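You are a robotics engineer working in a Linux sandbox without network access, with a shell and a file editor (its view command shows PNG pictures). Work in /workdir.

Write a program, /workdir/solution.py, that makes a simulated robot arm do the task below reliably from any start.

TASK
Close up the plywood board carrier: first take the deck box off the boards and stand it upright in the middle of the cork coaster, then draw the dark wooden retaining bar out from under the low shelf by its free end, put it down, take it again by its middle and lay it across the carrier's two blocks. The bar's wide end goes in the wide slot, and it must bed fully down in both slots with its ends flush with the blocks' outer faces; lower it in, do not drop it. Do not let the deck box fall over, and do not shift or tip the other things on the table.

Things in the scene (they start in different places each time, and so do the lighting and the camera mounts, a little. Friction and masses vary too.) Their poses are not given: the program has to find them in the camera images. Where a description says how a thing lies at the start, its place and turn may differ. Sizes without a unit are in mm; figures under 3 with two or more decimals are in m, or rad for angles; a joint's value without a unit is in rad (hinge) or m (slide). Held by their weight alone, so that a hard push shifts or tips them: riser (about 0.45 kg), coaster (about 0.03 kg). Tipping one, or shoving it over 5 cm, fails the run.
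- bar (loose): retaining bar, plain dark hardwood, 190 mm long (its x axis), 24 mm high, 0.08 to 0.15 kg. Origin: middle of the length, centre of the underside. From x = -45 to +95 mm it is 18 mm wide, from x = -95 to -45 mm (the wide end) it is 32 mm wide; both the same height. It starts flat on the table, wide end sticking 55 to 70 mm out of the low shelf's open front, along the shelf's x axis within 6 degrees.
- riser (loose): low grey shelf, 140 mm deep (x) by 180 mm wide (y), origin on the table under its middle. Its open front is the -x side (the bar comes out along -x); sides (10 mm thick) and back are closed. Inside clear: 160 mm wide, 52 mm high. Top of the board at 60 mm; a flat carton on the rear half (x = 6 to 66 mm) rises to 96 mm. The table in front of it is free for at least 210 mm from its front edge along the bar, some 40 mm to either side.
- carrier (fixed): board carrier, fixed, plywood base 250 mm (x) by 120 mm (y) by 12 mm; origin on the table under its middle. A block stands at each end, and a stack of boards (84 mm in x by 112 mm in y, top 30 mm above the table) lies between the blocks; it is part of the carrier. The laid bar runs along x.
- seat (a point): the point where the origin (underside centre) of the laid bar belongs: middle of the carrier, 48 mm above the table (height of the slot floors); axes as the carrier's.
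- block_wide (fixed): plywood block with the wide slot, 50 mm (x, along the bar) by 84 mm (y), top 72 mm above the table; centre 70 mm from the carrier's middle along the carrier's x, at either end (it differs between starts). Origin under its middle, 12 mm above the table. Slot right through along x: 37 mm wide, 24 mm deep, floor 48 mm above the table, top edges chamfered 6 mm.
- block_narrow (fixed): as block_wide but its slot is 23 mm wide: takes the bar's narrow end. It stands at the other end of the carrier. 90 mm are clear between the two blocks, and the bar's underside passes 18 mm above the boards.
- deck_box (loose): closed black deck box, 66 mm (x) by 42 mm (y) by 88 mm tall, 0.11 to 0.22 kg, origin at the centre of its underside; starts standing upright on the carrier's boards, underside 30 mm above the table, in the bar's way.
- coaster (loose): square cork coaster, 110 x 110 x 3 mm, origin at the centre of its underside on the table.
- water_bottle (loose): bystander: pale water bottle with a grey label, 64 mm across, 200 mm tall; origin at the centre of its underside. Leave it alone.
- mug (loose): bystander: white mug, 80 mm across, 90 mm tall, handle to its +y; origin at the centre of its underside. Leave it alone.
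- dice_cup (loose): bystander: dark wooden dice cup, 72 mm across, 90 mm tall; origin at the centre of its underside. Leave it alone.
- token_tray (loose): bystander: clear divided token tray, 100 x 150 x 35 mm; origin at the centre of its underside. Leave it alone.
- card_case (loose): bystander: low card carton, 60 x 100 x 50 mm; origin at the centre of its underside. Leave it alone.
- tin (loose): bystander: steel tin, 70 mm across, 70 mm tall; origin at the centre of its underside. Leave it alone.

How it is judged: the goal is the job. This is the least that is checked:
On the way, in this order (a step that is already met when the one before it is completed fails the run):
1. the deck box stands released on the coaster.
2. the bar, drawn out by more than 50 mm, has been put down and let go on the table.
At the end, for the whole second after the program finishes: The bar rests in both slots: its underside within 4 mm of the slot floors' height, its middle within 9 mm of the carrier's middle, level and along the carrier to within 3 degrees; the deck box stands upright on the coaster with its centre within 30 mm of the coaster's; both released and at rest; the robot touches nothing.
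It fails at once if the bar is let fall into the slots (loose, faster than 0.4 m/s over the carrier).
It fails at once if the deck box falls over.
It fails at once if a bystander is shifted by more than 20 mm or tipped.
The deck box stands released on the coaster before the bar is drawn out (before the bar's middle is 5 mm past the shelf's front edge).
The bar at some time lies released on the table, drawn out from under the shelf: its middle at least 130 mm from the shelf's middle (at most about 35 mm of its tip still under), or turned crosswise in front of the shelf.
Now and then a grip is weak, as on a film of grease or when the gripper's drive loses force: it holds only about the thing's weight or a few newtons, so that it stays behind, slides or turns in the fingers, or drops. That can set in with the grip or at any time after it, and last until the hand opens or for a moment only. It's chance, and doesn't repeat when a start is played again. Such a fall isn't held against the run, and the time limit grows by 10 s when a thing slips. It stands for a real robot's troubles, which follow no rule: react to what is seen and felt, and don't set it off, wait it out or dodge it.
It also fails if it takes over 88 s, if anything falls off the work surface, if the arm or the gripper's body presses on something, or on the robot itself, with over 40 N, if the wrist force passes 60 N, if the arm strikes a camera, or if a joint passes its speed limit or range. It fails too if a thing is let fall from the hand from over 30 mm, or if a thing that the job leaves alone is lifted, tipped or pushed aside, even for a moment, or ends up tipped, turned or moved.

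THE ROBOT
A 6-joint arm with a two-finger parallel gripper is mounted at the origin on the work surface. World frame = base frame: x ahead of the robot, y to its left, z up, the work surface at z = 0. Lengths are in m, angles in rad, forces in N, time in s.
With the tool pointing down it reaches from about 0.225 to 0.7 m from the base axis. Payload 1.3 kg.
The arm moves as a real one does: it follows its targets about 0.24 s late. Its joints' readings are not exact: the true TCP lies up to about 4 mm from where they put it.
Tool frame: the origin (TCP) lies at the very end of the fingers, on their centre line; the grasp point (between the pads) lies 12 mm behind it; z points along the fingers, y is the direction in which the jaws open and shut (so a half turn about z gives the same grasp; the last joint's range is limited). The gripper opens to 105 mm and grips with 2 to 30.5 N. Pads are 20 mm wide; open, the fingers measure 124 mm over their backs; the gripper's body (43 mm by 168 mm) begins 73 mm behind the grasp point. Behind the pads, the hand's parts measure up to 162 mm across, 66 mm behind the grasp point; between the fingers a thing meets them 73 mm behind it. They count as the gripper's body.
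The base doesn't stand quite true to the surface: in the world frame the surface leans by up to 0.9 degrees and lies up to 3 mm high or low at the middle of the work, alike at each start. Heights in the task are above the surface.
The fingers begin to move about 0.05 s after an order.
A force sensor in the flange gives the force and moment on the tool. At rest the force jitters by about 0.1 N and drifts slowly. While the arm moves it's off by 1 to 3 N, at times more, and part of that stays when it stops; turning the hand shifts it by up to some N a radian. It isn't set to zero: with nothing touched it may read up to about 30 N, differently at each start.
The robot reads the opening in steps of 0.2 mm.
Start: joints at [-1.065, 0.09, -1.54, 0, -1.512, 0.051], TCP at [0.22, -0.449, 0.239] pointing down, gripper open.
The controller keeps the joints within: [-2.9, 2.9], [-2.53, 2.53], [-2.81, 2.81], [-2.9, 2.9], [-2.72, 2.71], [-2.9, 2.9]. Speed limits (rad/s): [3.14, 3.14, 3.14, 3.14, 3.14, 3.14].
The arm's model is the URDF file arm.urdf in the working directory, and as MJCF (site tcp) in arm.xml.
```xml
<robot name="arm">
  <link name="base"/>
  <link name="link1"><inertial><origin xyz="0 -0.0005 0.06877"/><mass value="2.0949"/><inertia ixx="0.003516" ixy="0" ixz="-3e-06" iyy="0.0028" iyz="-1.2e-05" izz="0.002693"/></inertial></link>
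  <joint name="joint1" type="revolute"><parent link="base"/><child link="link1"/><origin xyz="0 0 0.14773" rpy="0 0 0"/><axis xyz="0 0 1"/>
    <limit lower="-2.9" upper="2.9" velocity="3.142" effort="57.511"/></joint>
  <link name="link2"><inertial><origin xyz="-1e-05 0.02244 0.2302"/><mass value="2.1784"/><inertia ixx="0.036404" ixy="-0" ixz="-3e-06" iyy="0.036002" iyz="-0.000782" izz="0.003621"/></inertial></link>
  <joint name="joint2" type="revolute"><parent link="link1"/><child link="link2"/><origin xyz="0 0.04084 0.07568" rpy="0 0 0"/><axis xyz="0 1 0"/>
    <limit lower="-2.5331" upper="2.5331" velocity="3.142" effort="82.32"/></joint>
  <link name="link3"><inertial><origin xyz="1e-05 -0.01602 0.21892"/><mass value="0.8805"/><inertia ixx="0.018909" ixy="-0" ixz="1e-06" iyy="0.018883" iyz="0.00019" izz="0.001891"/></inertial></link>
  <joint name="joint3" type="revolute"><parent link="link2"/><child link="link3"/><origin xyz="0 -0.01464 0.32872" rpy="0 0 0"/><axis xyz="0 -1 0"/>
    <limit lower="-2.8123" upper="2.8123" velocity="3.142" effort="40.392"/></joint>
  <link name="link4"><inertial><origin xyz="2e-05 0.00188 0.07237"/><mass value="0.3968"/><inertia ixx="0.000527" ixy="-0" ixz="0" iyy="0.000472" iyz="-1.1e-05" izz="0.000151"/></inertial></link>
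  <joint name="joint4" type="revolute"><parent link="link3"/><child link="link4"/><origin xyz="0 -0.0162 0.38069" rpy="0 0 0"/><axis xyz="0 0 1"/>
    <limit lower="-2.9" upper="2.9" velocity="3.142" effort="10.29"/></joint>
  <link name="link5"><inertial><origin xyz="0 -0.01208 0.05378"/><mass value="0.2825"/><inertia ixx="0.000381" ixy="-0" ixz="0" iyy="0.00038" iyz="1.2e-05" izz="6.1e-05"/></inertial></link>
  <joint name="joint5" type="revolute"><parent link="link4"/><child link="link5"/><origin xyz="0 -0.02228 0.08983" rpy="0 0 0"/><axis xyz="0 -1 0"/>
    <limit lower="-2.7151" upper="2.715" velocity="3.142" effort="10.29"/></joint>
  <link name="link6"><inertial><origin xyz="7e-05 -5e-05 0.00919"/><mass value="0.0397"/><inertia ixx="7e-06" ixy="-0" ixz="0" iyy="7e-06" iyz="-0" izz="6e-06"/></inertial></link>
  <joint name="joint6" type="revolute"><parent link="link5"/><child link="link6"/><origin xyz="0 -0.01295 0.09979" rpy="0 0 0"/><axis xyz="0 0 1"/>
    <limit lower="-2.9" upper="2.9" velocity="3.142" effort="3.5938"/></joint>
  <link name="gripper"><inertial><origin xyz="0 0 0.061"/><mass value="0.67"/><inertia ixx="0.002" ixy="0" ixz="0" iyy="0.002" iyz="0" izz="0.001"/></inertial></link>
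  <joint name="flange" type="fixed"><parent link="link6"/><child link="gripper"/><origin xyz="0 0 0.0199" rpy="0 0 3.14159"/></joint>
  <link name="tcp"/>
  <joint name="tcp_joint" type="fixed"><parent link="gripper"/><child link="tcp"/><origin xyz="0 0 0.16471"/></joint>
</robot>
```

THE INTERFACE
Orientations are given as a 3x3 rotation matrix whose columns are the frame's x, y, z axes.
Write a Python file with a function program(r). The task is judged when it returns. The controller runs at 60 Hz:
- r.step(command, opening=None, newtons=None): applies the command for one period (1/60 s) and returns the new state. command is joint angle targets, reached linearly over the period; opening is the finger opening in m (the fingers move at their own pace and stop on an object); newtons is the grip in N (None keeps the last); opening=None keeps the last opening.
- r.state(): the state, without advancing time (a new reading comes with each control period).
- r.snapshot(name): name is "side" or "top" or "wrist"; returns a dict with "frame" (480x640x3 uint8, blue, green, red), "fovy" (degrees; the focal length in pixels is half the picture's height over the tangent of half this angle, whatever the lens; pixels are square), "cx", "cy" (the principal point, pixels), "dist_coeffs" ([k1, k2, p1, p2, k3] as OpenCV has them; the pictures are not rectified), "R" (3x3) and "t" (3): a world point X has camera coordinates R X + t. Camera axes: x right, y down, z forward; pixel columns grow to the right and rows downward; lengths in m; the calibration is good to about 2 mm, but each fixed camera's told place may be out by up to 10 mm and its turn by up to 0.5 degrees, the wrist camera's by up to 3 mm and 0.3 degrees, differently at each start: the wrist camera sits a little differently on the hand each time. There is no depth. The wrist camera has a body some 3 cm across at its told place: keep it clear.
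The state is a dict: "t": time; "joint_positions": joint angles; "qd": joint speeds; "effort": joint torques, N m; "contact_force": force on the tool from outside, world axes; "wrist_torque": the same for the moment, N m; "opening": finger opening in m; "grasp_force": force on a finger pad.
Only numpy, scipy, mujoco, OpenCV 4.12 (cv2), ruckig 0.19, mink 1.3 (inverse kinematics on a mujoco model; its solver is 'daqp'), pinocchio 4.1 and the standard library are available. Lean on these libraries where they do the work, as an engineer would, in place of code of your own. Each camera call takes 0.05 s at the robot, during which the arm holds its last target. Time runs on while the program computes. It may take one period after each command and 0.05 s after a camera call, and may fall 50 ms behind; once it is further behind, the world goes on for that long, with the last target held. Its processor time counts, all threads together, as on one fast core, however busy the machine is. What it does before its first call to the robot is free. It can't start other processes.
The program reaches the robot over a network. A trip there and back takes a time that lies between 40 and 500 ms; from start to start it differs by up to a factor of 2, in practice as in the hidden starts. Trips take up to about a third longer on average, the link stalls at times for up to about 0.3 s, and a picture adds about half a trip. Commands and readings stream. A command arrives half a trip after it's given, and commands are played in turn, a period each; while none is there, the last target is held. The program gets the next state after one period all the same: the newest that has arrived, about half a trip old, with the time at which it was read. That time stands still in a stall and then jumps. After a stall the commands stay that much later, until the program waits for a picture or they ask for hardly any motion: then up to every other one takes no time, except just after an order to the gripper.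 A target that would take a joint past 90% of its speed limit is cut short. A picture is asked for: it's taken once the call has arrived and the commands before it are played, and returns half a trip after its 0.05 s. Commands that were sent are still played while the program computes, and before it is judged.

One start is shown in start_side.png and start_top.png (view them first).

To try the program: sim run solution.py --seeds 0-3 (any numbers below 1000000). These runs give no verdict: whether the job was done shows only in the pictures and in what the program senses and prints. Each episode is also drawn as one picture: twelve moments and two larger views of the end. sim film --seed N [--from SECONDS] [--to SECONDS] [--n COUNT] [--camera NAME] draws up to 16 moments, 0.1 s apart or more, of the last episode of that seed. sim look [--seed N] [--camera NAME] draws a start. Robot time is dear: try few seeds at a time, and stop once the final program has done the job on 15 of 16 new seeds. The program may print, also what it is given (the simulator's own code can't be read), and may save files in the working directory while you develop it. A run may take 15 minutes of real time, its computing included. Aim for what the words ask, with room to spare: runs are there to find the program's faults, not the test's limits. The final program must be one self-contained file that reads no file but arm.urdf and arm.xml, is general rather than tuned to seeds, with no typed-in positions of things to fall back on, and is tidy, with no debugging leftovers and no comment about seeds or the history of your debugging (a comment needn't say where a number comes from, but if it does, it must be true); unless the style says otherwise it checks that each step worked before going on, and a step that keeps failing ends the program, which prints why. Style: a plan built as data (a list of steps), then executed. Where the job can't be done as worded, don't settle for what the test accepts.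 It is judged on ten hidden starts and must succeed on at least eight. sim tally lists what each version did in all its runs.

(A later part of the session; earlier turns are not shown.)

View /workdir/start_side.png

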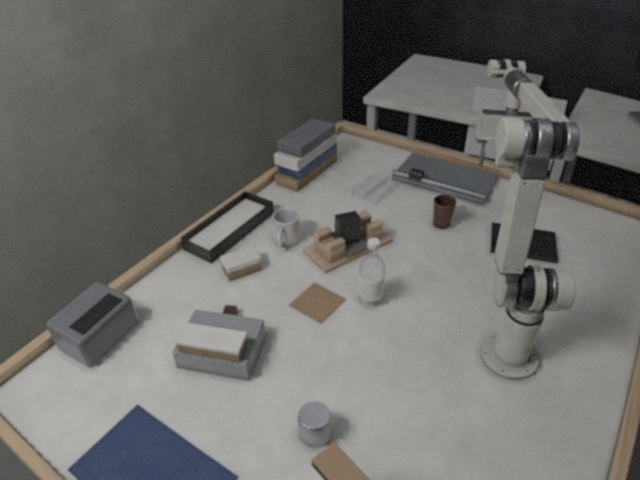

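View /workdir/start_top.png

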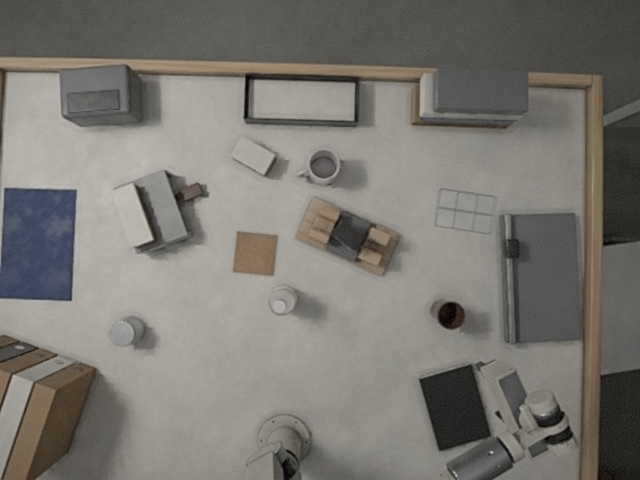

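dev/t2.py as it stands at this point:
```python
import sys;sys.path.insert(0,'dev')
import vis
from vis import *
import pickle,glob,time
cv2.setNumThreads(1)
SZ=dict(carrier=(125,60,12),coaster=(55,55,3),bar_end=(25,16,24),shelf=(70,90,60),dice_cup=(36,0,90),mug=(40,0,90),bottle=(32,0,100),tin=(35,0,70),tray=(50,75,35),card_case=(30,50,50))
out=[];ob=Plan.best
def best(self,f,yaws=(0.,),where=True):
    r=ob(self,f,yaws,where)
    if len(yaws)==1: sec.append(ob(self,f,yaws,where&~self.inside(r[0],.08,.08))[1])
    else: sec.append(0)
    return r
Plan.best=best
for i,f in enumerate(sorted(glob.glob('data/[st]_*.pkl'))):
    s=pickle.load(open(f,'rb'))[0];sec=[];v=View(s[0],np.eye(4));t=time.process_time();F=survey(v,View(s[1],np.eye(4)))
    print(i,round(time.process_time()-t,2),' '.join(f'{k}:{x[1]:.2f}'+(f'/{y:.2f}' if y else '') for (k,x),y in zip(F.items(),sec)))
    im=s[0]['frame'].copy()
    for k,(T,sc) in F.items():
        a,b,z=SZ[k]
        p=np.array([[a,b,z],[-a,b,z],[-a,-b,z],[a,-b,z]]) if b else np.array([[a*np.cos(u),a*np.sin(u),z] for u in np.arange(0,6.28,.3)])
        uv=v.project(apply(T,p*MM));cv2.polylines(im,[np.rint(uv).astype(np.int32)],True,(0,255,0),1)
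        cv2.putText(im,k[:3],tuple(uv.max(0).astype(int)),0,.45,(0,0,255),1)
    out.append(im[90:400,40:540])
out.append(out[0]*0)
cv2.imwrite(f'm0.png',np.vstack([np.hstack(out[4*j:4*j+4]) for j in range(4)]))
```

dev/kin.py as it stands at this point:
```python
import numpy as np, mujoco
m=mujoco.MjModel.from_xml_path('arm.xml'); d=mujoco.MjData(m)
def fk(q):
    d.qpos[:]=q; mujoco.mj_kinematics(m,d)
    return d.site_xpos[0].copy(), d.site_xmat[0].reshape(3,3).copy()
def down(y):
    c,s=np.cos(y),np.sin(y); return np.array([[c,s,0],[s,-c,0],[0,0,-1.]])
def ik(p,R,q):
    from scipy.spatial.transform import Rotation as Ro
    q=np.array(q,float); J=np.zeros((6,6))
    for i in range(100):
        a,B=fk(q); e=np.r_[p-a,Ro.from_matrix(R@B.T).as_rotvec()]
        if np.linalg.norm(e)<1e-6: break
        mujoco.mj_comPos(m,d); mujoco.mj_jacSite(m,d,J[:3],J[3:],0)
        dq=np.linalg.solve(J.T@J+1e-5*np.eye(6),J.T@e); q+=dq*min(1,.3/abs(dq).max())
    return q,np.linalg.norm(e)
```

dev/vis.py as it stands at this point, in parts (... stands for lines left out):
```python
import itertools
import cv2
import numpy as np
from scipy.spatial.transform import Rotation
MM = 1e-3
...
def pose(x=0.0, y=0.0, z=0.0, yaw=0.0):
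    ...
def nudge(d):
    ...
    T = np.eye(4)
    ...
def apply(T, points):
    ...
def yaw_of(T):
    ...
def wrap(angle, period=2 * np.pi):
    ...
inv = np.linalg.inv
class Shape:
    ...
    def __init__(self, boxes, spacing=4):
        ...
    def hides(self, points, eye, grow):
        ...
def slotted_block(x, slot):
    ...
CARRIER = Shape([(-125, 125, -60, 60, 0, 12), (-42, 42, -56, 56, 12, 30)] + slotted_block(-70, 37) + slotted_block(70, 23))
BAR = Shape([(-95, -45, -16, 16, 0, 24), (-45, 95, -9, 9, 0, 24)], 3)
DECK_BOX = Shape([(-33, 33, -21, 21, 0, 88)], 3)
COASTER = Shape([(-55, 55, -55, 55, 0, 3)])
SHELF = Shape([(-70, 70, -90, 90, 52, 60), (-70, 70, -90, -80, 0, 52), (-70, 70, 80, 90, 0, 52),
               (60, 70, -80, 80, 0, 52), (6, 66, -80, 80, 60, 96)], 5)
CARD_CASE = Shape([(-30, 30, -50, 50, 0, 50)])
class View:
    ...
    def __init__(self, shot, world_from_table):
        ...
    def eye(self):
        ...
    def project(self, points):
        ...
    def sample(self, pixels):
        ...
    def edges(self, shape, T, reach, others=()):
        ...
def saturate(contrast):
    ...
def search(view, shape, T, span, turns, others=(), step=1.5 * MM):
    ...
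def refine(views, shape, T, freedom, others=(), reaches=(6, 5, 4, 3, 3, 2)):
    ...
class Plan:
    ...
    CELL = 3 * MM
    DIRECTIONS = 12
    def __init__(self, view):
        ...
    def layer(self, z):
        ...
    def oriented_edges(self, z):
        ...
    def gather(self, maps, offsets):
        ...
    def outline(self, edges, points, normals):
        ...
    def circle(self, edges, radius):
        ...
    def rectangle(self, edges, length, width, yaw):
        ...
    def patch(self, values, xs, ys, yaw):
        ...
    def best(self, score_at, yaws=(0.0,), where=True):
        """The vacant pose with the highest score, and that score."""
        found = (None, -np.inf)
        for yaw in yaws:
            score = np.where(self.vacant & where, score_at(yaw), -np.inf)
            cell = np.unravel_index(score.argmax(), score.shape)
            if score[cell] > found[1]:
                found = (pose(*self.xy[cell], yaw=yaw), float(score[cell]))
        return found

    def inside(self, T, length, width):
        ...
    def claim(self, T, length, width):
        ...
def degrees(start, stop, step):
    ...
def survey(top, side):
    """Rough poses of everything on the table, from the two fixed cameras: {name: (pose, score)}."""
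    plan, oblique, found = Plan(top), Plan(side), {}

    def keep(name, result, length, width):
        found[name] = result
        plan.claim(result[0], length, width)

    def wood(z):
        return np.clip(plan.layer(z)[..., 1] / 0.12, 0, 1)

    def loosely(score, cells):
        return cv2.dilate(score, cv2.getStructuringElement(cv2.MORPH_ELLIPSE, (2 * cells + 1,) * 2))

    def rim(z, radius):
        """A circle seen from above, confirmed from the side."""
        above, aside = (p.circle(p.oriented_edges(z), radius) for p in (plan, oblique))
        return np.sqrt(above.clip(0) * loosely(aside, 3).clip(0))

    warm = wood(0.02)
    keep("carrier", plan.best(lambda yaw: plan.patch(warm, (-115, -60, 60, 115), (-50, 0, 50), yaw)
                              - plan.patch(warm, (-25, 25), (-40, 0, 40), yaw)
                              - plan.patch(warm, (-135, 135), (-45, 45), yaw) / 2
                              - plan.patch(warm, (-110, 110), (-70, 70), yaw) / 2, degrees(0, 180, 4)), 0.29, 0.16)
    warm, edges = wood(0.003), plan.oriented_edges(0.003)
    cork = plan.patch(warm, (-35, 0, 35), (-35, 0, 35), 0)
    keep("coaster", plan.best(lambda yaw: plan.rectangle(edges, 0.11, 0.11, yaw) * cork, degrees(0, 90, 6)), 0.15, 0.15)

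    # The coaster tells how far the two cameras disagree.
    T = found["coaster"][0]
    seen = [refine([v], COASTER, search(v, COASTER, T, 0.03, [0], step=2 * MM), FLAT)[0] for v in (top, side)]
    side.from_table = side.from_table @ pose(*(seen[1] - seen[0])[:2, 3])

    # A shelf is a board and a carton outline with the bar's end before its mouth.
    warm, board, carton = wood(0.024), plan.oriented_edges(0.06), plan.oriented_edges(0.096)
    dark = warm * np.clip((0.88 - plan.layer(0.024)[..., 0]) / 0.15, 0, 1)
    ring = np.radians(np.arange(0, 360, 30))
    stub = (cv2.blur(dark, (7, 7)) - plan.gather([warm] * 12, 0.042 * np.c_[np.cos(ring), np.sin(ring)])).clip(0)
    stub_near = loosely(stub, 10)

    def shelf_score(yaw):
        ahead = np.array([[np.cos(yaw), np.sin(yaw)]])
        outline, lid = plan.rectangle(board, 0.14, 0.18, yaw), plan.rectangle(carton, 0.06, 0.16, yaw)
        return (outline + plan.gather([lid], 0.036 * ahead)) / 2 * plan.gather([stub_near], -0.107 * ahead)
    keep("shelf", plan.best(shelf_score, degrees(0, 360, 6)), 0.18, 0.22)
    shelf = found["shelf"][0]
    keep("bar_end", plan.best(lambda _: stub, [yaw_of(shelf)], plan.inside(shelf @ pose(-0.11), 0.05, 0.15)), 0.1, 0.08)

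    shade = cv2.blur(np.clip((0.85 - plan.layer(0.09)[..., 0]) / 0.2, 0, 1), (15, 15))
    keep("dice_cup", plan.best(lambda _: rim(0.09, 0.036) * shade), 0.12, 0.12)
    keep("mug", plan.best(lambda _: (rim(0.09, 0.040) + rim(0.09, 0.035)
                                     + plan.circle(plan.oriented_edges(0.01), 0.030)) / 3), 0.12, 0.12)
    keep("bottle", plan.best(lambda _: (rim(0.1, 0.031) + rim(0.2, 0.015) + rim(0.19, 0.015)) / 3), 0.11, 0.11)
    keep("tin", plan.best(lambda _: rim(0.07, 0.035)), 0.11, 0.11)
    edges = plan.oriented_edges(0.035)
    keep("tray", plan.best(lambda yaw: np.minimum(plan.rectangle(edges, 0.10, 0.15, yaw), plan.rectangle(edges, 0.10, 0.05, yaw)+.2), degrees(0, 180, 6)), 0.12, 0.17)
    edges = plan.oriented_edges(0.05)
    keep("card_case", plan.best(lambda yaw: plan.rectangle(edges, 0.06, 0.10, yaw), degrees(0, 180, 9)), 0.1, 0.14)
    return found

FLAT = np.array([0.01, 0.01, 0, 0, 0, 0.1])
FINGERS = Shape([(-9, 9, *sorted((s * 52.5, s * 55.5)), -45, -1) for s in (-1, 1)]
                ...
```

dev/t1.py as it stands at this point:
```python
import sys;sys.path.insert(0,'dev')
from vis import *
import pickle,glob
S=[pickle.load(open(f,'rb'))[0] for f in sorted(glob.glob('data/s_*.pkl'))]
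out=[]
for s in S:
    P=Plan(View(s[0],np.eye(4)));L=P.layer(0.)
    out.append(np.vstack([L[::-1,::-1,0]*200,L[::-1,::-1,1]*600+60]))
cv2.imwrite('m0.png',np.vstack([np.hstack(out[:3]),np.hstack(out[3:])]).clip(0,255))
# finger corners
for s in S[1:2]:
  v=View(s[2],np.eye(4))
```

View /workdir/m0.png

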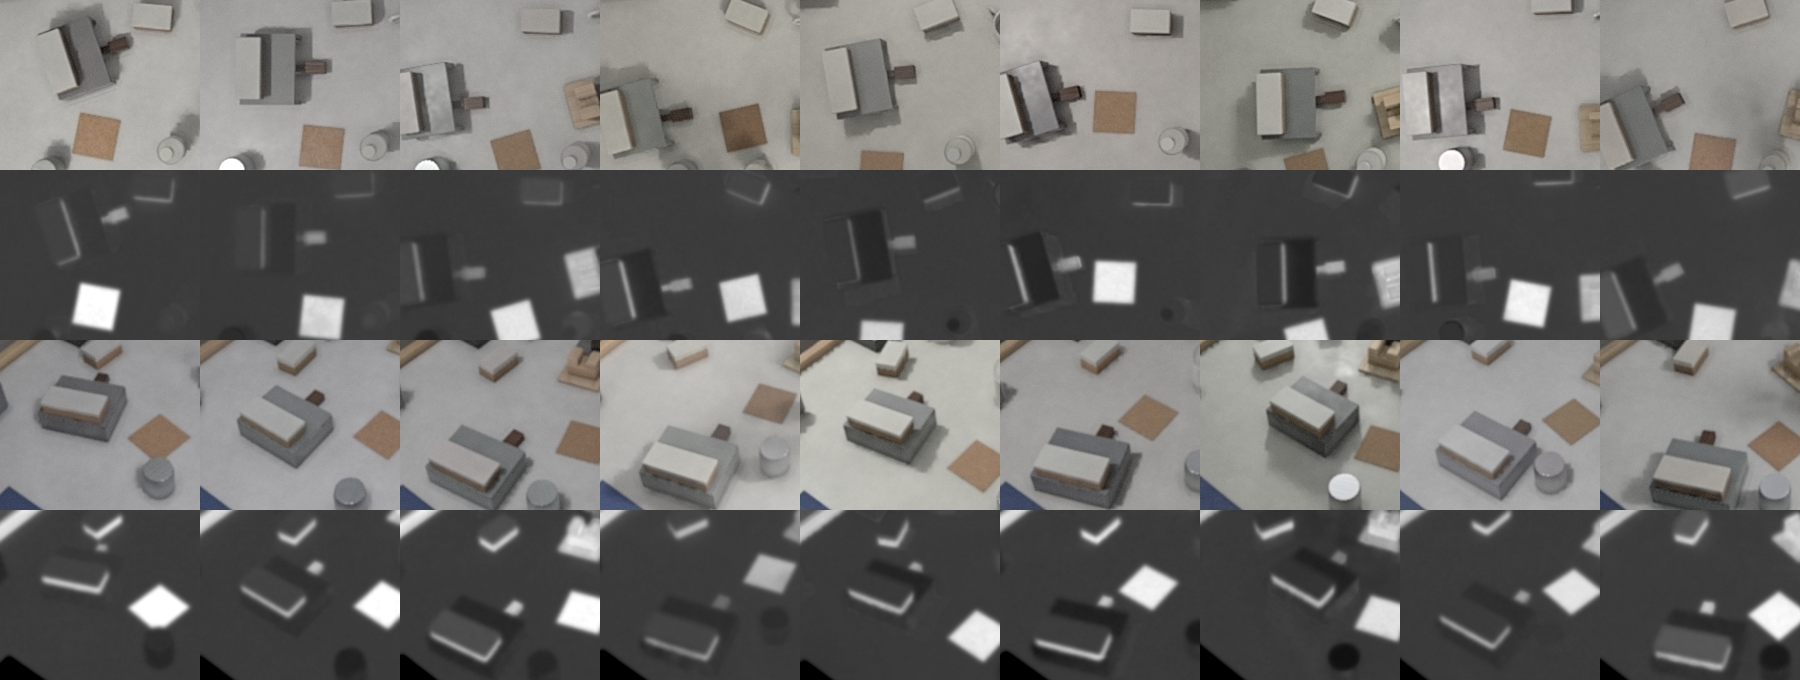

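```bash
cd /workdir; python - <<'E'
s=open('dev/vis.py').read()
s=s.replace('''    warm, board, carton = wood(0.024), plan''','''    warm, board, carton = wood(0.024, 0.06), plan''')
s=s.replace('''    dark = warm * np.clip((0.88 - plan.layer(0.024)[..., 0]) / 0.15, 0, 1)
''','''    dark = warm * np.clip((0.97 - plan.layer(0.024)[..., 0]) / 0.1, 0, 1)
''')
s=s.replace("def wood(z):","def wood(z, full=0.12):").replace("[..., 1] / 0.12, 0, 1)","[..., 1] / full, 0, 1)")
s=s.replace("- plan.gather([warm] * 12, 0.042","- 1.5 * plan.gather([warm] * 12, 0.042")
open('dev/vis.py','w').write(s)
E
python dev/t2.py
```

View /workdir/m0.png

```text
0 1.53 carrier:0.91 coaster:0.95 shelf:0.51 bar_end:0.84 dice_cup:0.66/0.26 mug:0.56/0.35 bottle:0.54/0.23 tin:0.55/0.34 tray:0.43 card_case:0.76
1 1.6 carrier:0.93 coaster:0.94 shelf:0.52 bar_end:0.89/0.03 dice_cup:0.72/0.27 mug:0.54/0.38 bottle:0.50/0.23 tin:0.70/0.34 tray:0.51 card_case:0.72
2 1.8 carrier:0.82 coaster:0.94 shelf:0.55 bar_end:0.93/0.02 dice_cup:0.82/0.38 mug:0.57/0.32 bottle:0.32/0.29 tin:0.51/0.29 tray:0.47 card_case:0.58
3 1.73 carrier:0.86 coaster:0.93 shelf:0.50 bar_end:0.95 dice_cup:0.77/0.23 mug:0.65/0.29 bottle:0.39/0.24 tin:0.45/0.35 tray:0.43 card_case:0.77
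4 2.19 carrier:0.89 coaster:0.94 shelf:0.49 bar_end:0.91 dice_cup:0.63/0.21 mug:0.65/0.25 bottle:0.41/0.28 tin:0.50/0.30 tray:0.43 card_case:0.77
5 2.08 carrier:0.93 coaster:0.94 shelf:0.56 bar_end:0.94 dice_cup:0.77/0.31 mug:0.65/0.30 bottle:0.43/0.27 tin:0.50/0.34 tray:0.44 card_case:0.57
6 1.73 carrier:0.89 coaster:0.94 shelf:0.47 bar_end:0.90/0.02 dice_cup:0.81/0.22 mug:0.57/0.28 bottle:0.39/0.24 tin:0.42/0.29 tray:0.48 card_case:0.48
7 2.39 carrier:0.80 coaster:0.92 shelf:0.54 bar_end:0.93/0.01 dice_cup:0.76/0.16 mug:0.59/0.30 bottle:0.48/0.24 tin:0.71/0.50 tray:0.47 card_case:0.66
8 2.54 carrier:0.89 coaster:0.94 shelf:0.49 bar_end:0.92/0.02 dice_cup:0.83/0.20 mug:0.52/0.31 bottle:0.42/0.25 tin:0.66/0.26 tray:0.41 card_case:0.59
9 2.62 carrier:0.91 coaster:0.94 shelf:0.43 bar_end:0.85/0.00 dice_cup:0.77/0.25 mug:0.67/0.24 bottle:0.40/0.24 tin:0.37/0.29 tray:0.44 card_case:0.74
10 1.75 carrier:0.89 coaster:0.93 shelf:0.64 bar_end:0.99 dice_cup:0.67/0.23 mug:0.59/0.30 bottle:0.42/0.27 tin:0.56/0.33 tray:0.45 card_case:0.48
11 1.59 carrier:0.92 coaster:0.91 shelf:0.53 bar_end:0.92/0.03 dice_cup:0.71/0.21 mug:0.54/0.29 bottle:0.49/0.22 tin:0.49/0.39 tray:0.44 card_case:0.78
12 1.57 carrier:0.92 coaster:0.93 shelf:0.57 bar_end:0.88 dice_cup:0.74/0.23 mug:0.64/0.45 bottle:0.67/0.32 tin:0.63/0.42 tray:0.61 card_case:0.87
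13 1.56 carrier:0.94 coaster:0.95 shelf:0.52 bar_end:0.93/0.03 dice_cup:0.73/0.26 mug:0.54/0.31 bottle:0.30/0.27 tin:0.60/0.30 tray:0.46 card_case:0.66
14 1.49 carrier:0.84 coaster:0.92 shelf:0.44 bar_end:0.85 dice_cup:0.81/0.21 mug:0.60/0.25 bottle:0.51/0.29 tin:0.43/0.33 tray:0.44 card_case:0.79
```

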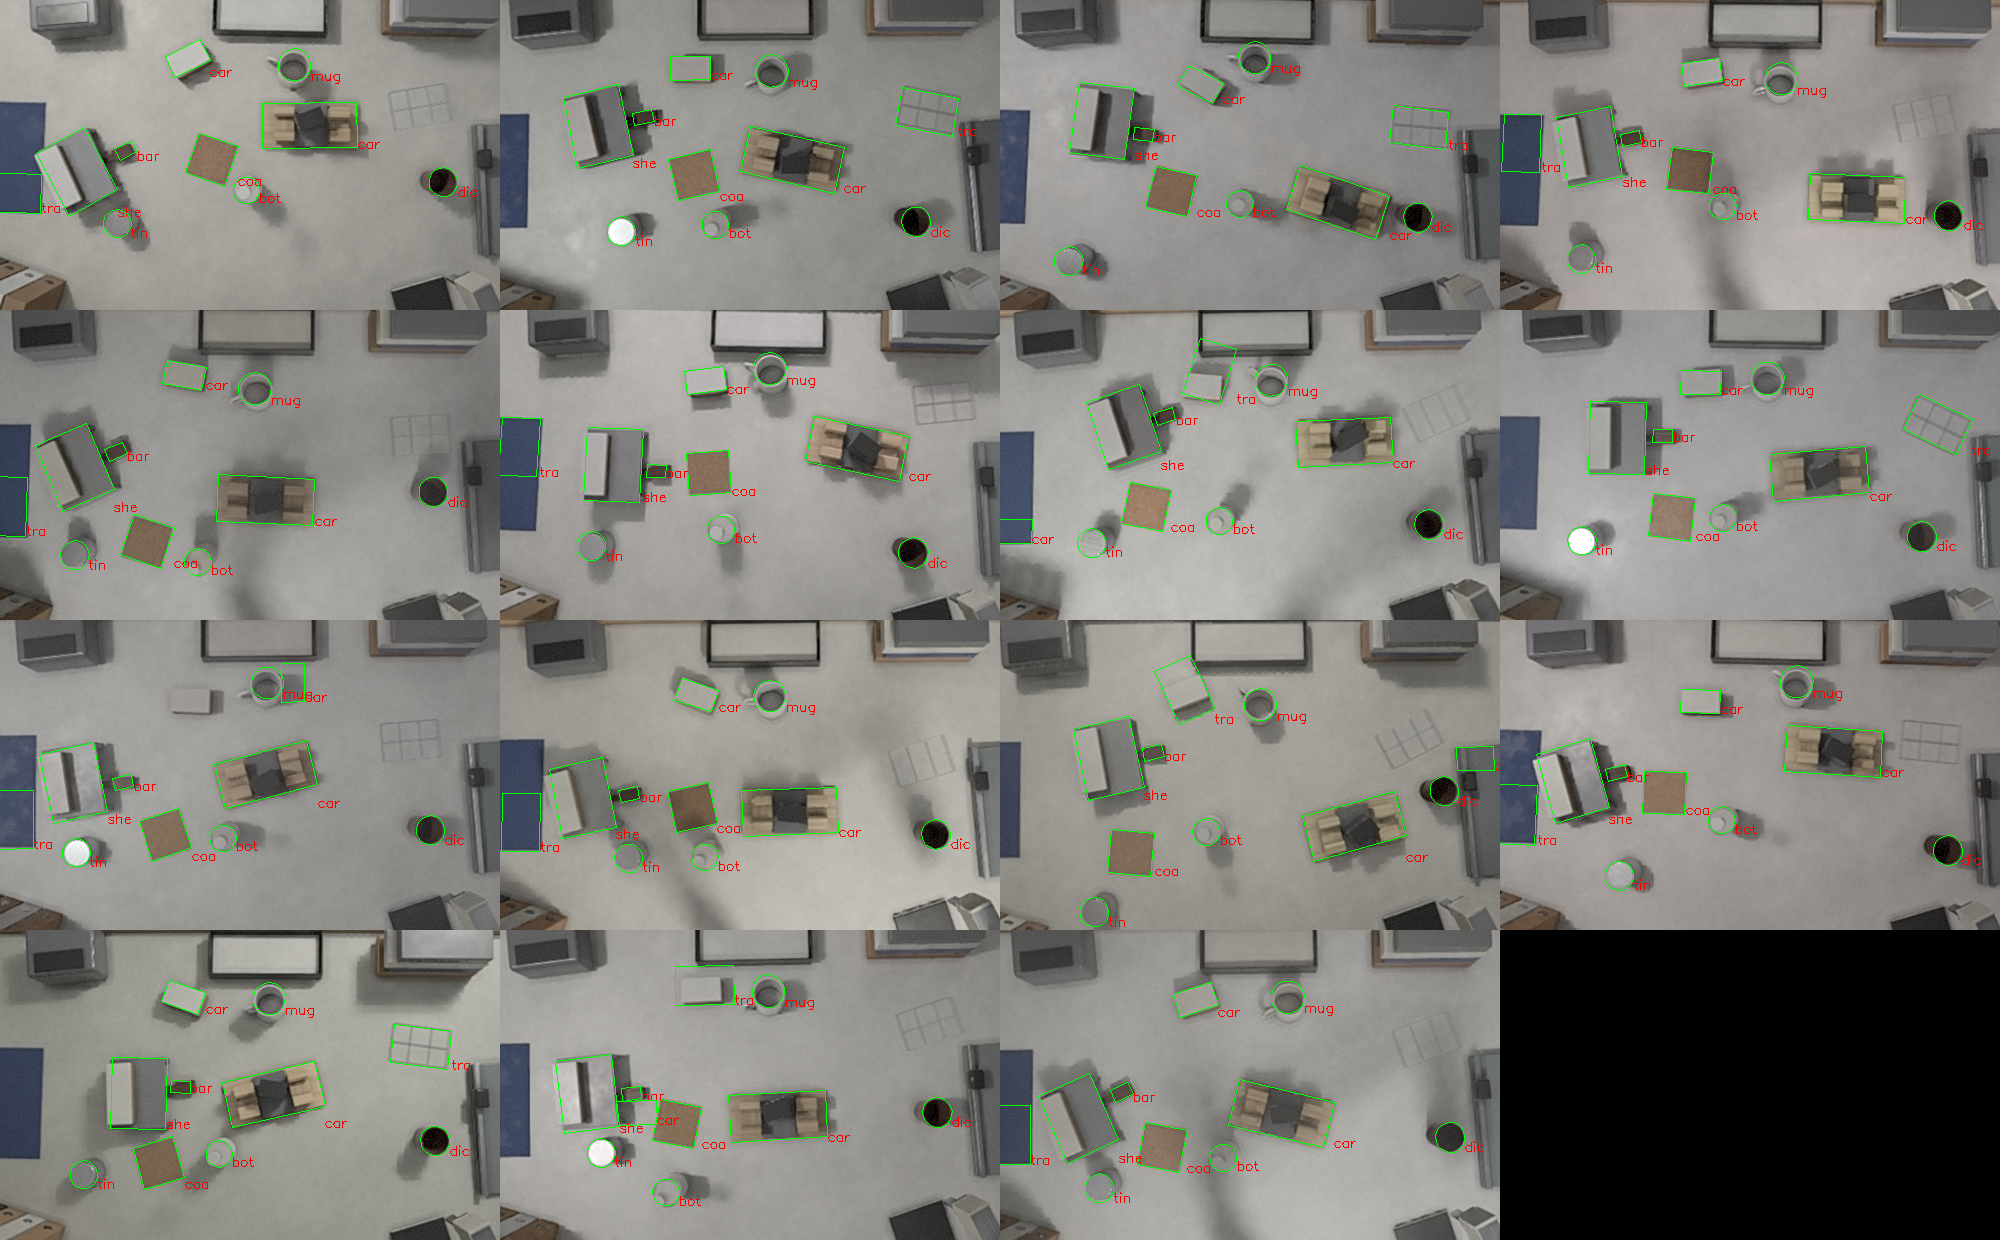

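```bash
cd /workdir; python - <<'E'
s=open('dev/vis.py').read()
a=s.index('    keep("bottle"');b=s.index('    return found\n\nFLAT')
s=s[:a]+'''    lit = oblique.layer(0.19)[..., 0]
    cap = loosely(np.clip((cv2.blur(lit, (7, 7)) - cv2.blur(lit, (25, 25))) / 0.03, 0, 1), 3)
    keep("bottle", plan.best(lambda _: (rim(0.1, 0.031) + rim(0.2, 0.015) + rim(0.19, 0.015) + cap / 2) / 3.5), 0.11, 0.11)
    keep("tin", plan.best(lambda _: rim(0.07, 0.035)), 0.11, 0.11)

    def pale(z, cells):
        return cv2.blur(np.clip((plan.layer(z)[..., 0] - 0.8) / 0.1, 0, 1), (cells, cells))

    above, aside = plan.oriented_edges(0.05), oblique.oriented_edges(0.05)
    brown = loosely(np.clip(oblique.layer(0.012)[..., 1] / 0.06, 0, 1), 10)
    likely = pale(0.05, 15) * cv2.blur(brown, (15, 15))
    keep("card_case", plan.best(lambda yaw: likely * (plan.rectangle(above, 0.06, 0.10, yaw) + loosely(oblique.rectangle(aside, 0.06, 0.10, yaw), 2)) / 2,
                                degrees(0, 180, 9)), 0.16, 0.2)
    edges, likely = plan.oriented_edges(0.035), pale(0.035, 55) ** 4
    keep("tray", plan.best(lambda yaw: likely * (plan.rectangle(edges, 0.10, 0.15, yaw) + plan.rectangle(edges, 0.10, 0.05, yaw)) / 2, degrees(0, 180, 6)), 0.12, 0.17)
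'''+s[b:]
open('dev/vis.py','w').write(s)
E
python dev/t2.py
cat > dev/t5.py <<'E'
import sys;sys.path.insert(0,'dev')
from vis import *
from kin import fk
import pickle,glob,time
np.set_printoptions(precision=1,suppress=True,linewidth=150)
def hand(w):
    p,R=fk(w['state']['joint_positions']);H=np.eye(4);H[:3,:3]=R;H[:3,3]=p;return H
def show(n,T,q): print('  ',n,T[:3,3]*1e3,'yaw %.2f'%np.degrees(yaw_of(T)),'n',np.degrees(T[:2,2]).round(2).tolist(),'q %.2f'%q)
out=[];pts=[]
SIX=np.array([.01,.01,.005,.015,.015,.1])
for f in sorted(glob.glob('data/s_*.pkl')):
    s=pickle.load(open(f,'rb'))[0];F=survey(View(s[0],np.eye(4)),View(s[1],np.eye(4)));print(f)
    v=View(s[2],hand(s[2]));M=search(v,FINGERS,np.eye(4),.004,[0],step=.5e-3);M,q=refine([v],FINGERS,M,np.array([3e-3]*3+[0]*3),reaches=(8,6,4,3,3,2))
    ims=[]
    for w in s[3:]:
        v=View(w,np.eye(4));H=hand(w);v.from_table=v.from_table@H@M@inv(H);v.occluders=[(FINGERS,H)]
        im=w['frame'].copy();res=[]
        def vis_(T): u=v.project(T[:3,3]);return 0<u[0]<640 and 10<u[1]<420
        T0=F['carrier'][0]
        if vis_(T0):
            t=time.process_time();c=[]
            for flip in(0,np.pi):
                T=search(v,CARRIER,T0@pose(yaw=flip),.024,degrees(-6,7,2));c.append(refine([v],CARRIER,T,SIX))
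            T,q=max(c,key=lambda x:x[1]);print('   flips',[round(x[1],2) for x in c],time.process_time()-t);show('carrier',T,q);pts.append(T[:3,3]);t=time.process_time()
            B=search(v,DECK_BOX,T@pose(z=.03),.024,degrees(0,180,3),[(CARRIER,T)]);B,q=refine([v],DECK_BOX,B,FLAT,[(CARRIER,T)]);show('box',inv(T)@B,q);print(time.process_time()-t)
            res+=[(CARRIER,T),(DECK_BOX,B)]
        for n,S in(('coaster',COASTER),('shelf',SHELF)):
            T0=F[n][0]
            if vis_(T0):
                T=search(v,S,T0,.024,degrees(-6,7,2));T,q=refine([v],S,T,SIX);show(n,T,q);res.append((S,T));pts.append(T[:3,3]);print('      top err',(T-T0)[:2,3]*1e3)
                if n=='shelf':
                    B=T@inv(T0)@F['bar_end'][0]@pose(.07);o=[(S,T)]
                    B=search(v,BAR,B,.02,degrees(-10,11,2),o);B,q=refine([v],BAR,B,FLAT,o);show('bar',inv(T)@B,q);res.append((BAR,B))
        for S,T in res:
            m=~S.hides(S.points,apply(inv(T),v.eye),-2e-4)
            for u in v.project(apply(T,S.points[m])): cv2.circle(im,tuple(np.rint(u).astype(int)),1,(0,255,0) if S not in(DECK_BOX,BAR) else (0,0,255),-1)
        ims.append(im)
    out.append(np.hstack(ims))
cv2.imwrite('m1.png',np.vstack(out[:3]));cv2.imwrite('m2.png',np.vstack(out[3:]))
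P=np.array(pts);A=np.c_[P[:,:2]-(.5,0),np.ones(len(P))];c=np.linalg.lstsq(A,P[:,2])[0];print(c*1e3,(A@c-P[:,2])*1e3)
E
python dev/t5.py
```

View /workdir/m0.png

View /workdir/m1.png

```text
0 1.99 carrier:0.91 coaster:0.95 shelf:0.51 bar_end:0.84 dice_cup:0.66/0.26 mug:0.56/0.35 bottle:0.61/0.34 tin:0.55/0.34 card_case:0.70 tray:0.38
1 2.15 carrier:0.93 coaster:0.94 shelf:0.52 bar_end:0.89/0.03 dice_cup:0.72/0.27 mug:0.54/0.38 bottle:0.57/0.32 tin:0.70/0.34 card_case:0.60 tray:0.46
2 1.88 carrier:0.82 coaster:0.94 shelf:0.55 bar_end:0.93/0.02 dice_cup:0.82/0.38 mug:0.57/0.32 bottle:0.42/0.35 tin:0.51/0.29 card_case:0.48 tray:0.41
3 1.79 carrier:0.86 coaster:0.93 shelf:0.50 bar_end:0.95 dice_cup:0.77/0.23 mug:0.65/0.29 bottle:0.40/0.35 tin:0.45/0.35 card_case:0.67 tray:0.28
4 2.02 carrier:0.89 coaster:0.94 shelf:0.49 bar_end:0.91 dice_cup:0.63/0.21 mug:0.65/0.25 bottle:0.49/0.36 tin:0.50/0.30 card_case:0.62 tray:0.25
5 2.11 carrier:0.93 coaster:0.94 shelf:0.56 bar_end:0.94 dice_cup:0.77/0.31 mug:0.65/0.30 bottle:0.49/0.37 tin:0.50/0.34 card_case:0.60 tray:0.36
6 2.1 carrier:0.89 coaster:0.94 shelf:0.47 bar_end:0.90/0.02 dice_cup:0.81/0.22 mug:0.57/0.28 bottle:0.48/0.35 tin:0.42/0.29 card_case:0.53 tray:0.26
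7 1.83 carrier:0.80 coaster:0.92 shelf:0.54 bar_end:0.93/0.01 dice_cup:0.76/0.16 mug:0.59/0.30 bottle:0.56/0.35 tin:0.71/0.50 card_case:0.49 tray:0.44
8 1.75 carrier:0.89 coaster:0.94 shelf:0.49 bar_end:0.92/0.02 dice_cup:0.83/0.20 mug:0.52/0.31 bottle:0.50/0.36 tin:0.66/0.26 card_case:0.43 tray:0.32
9 1.33 carrier:0.91 coaster:0.94 shelf:0.43 bar_end:0.85/0.00 dice_cup:0.77/0.25 mug:0.67/0.24 bottle:0.48/0.35 tin:0.37/0.29 card_case:0.56 tray:0.35
10 1.54 carrier:0.89 coaster:0.93 shelf:0.64 bar_end:0.99 dice_cup:0.67/0.23 mug:0.59/0.30 bottle:0.36/0.35 tin:0.56/0.33 card_case:0.53 tray:0.35
11 1.37 carrier:0.92 coaster:0.91 shelf:0.53 bar_end:0.92/0.03 dice_cup:0.71/0.21 mug:0.54/0.29 bottle:0.56/0.33 tin:0.49/0.39 card_case:0.63 tray:0.38
12 1.3 carrier:0.92 coaster:0.93 shelf:0.57 bar_end:0.88 dice_cup:0.74/0.23 mug:0.64/0.45 bottle:0.72/0.37 tin:0.63/0.42 card_case:0.78 tray:0.59
13 1.29 carrier:0.94 coaster:0.95 shelf:0.52 bar_end:0.93/0.03 dice_cup:0.73/0.26 mug:0.54/0.31 bottle:0.40/0.37 tin:0.60/0.30 card_case:0.68 tray:0.28
14 1.37 carrier:0.84 coaster:0.92 shelf:0.44 bar_end:0.85 dice_cup:0.81/0.21 mug:0.60/0.25 bottle:0.58/0.39 tin:0.43/0.33 card_case:0.65 tray:0.23
data/s_1900_549915.pkl
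   flips [0.56, 0.64] 1.433446843
   carrier [ 608.8 -133.3    0.3] yaw -89.19 n [-0.7, 0.78] q 0.64
   box [-6.6  7.6 30. ] yaw 21.31 n [0.0, 0.0] q 0.72
0.6046917829999998
   coaster [511.8 128.9  -3.6] yaw 73.86 n [-0.37, 0.12] q 0.95
      top err [3.8 8.9]
   coaster [510.  129.6  -4.8] yaw 73.80 n [0.1, 0.22] q 0.95
      top err [2.  9.6]
data/s_1902_549915.pkl
   flips [0.65, 0.54] 1.0528277599999996
   carrier [ 525.5 -112.5   -2.2] yaw 77.67 n [-0.06, 0.48] q 0.65
   box [-2.6 15.7 30. ] yaw 9.62 n [-0.0, 0.0] q 0.72
0.5322399449999997
   flips [0.74, 0.63] 0.21418299800000007
   carrier [ 525.  -110.7   -3.3] yaw 77.80 n [-0.33, 0.25] q 0.74
   box [12.3 10.2 30. ] yaw 74.47 n [0.0, 0.0] q 0.71
0.11967673699999892
   coaster [488.8 145.2  -4.6] yaw 12.61 n [-0.32, -0.14] q 0.95
      top err [4.8 1.2]
   coaster [487.  147.6  -6.2] yaw 12.64 n [-0.24, 0.12] q 0.95
      top err [3.  3.6]
   shelf [610.5 379.9  -7.9] yaw 103.73 n [0.11, -0.91] q 0.89
      top err [0.5 7.9]
   bar [-46.5  -5.   -0. ] yaw -4.32 n [-0.0, 0.0] q 0.79
data/s_1903_549915.pkl
   flips [0.67, 0.63] 0.23827145599999966
   carrier [ 422.3 -241.2    0.3] yaw 74.07 n [0.03, 1.02] q 0.67
   box [-0.1 15.4 30. ] yaw 169.94 n [-0.0, 0.0] q 0.84
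0.1641437640000003
   coaster [447.5 198.5  -4.2] yaw 76.22 n [-0.73, 0.11] q 0.96
      top err [-3.5 -2.5]
   coaster [445.9 201.4  -6.9] yaw 76.34 n [-0.18, 0.26] q 0.96
      top err [-5.1  0.4]
   shelf [620.2 371.8  -9.9] yaw 84.24 n [0.27, 0.13] q 0.80
      top err [-7.8  2.8]
   bar [-47.   10.6  -0. ] yaw -4.55 n [-0.0, 0.0] q 0.68
data/s_1904_549915.pkl
   flips [0.62, 0.67] 0.16733558299999984
   carrier [ 443.2 -267.3   -0.7] yaw -90.77 n [-0.41, 0.96] q 0.67
   box [-6.7 -6.5 30. ] yaw 0.18 n [0.0, -0.0] q 0.88
0.1392805949999989
   coaster [511.4 179.1  -5.2] yaw 85.04 n [0.05, 0.27] q 0.95
      top err [9.4 5.1]
   coaster [510.7 179.7  -4.8] yaw 85.06 n [-0.14, 0.13] q 0.96
      top err [8.7 5.7]
data/s_3019_549915.pkl
   flips [0.7, 0.61] 0.9695004310000002
   carrier [462.5 -48.3  -2.3] yaw 87.72 n [-0.71, 0.69] q 0.70
   box [-4.   2.3 30. ] yaw 15.09 n [0.0, 0.0] q 0.63
0.5480570109999992
   flips [0.64, 0.59] 0.6321369580000002
   carrier [460.9 -46.9  -3.8] yaw 87.95 n [-0.37, 1.02] q 0.64
   box [-5.5  3.6 30. ] yaw 15.40 n [0.0, 0.0] q 0.76
0.45713550800000036
   coaster [348.2 265.3  -6.5] yaw 74.92 n [0.24, 0.27] q 0.95
      top err [ 5.2 10.3]
   coaster [347.6 265.5  -5.3] yaw 74.75 n [-0.04, 0.07] q 0.97
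      top err [ 4.6 10.5]
data/s_3071_549915.pkl
   flips [0.6, 0.68] 0.1943533439999996
   carrier [ 597.8 -257.9    0.5] yaw -100.01 n [-0.38, 0.94] q 0.68
   box [ 6.1 -5.2 30. ] yaw 154.86 n [-0.0, 0.0] q 0.81
0.18030387099999956
   coaster [520.8 130.3  -4.9] yaw 4.63 n [0.15, 0.24] q 0.96
      top err [6.8 7.3]
   coaster [520.8 131.4  -4.1] yaw 4.60 n [-0.1, 0.16] q 0.96
      top err [6.8 8.4]
   shelf [530.4 364.2  -8.1] yaw 89.95 n [0.2, 0.01] q 0.88
      top err [ 4.4 10.2]
   bar [-41.4  14.9  -0. ] yaw 3.51 n [0.0, -0.0] q 0.93
[ -1.3 -12.8  -3.2] [-2.  -1.3 -0.   0.4  1.5 -0.4  1.2 -0.2 -0.2 -1.4  1.2  1.8  1.1 -0.3 -0.7 -0.2  1.3  0.1 -1.  -0.5  0.  -0.7  0.3]
```

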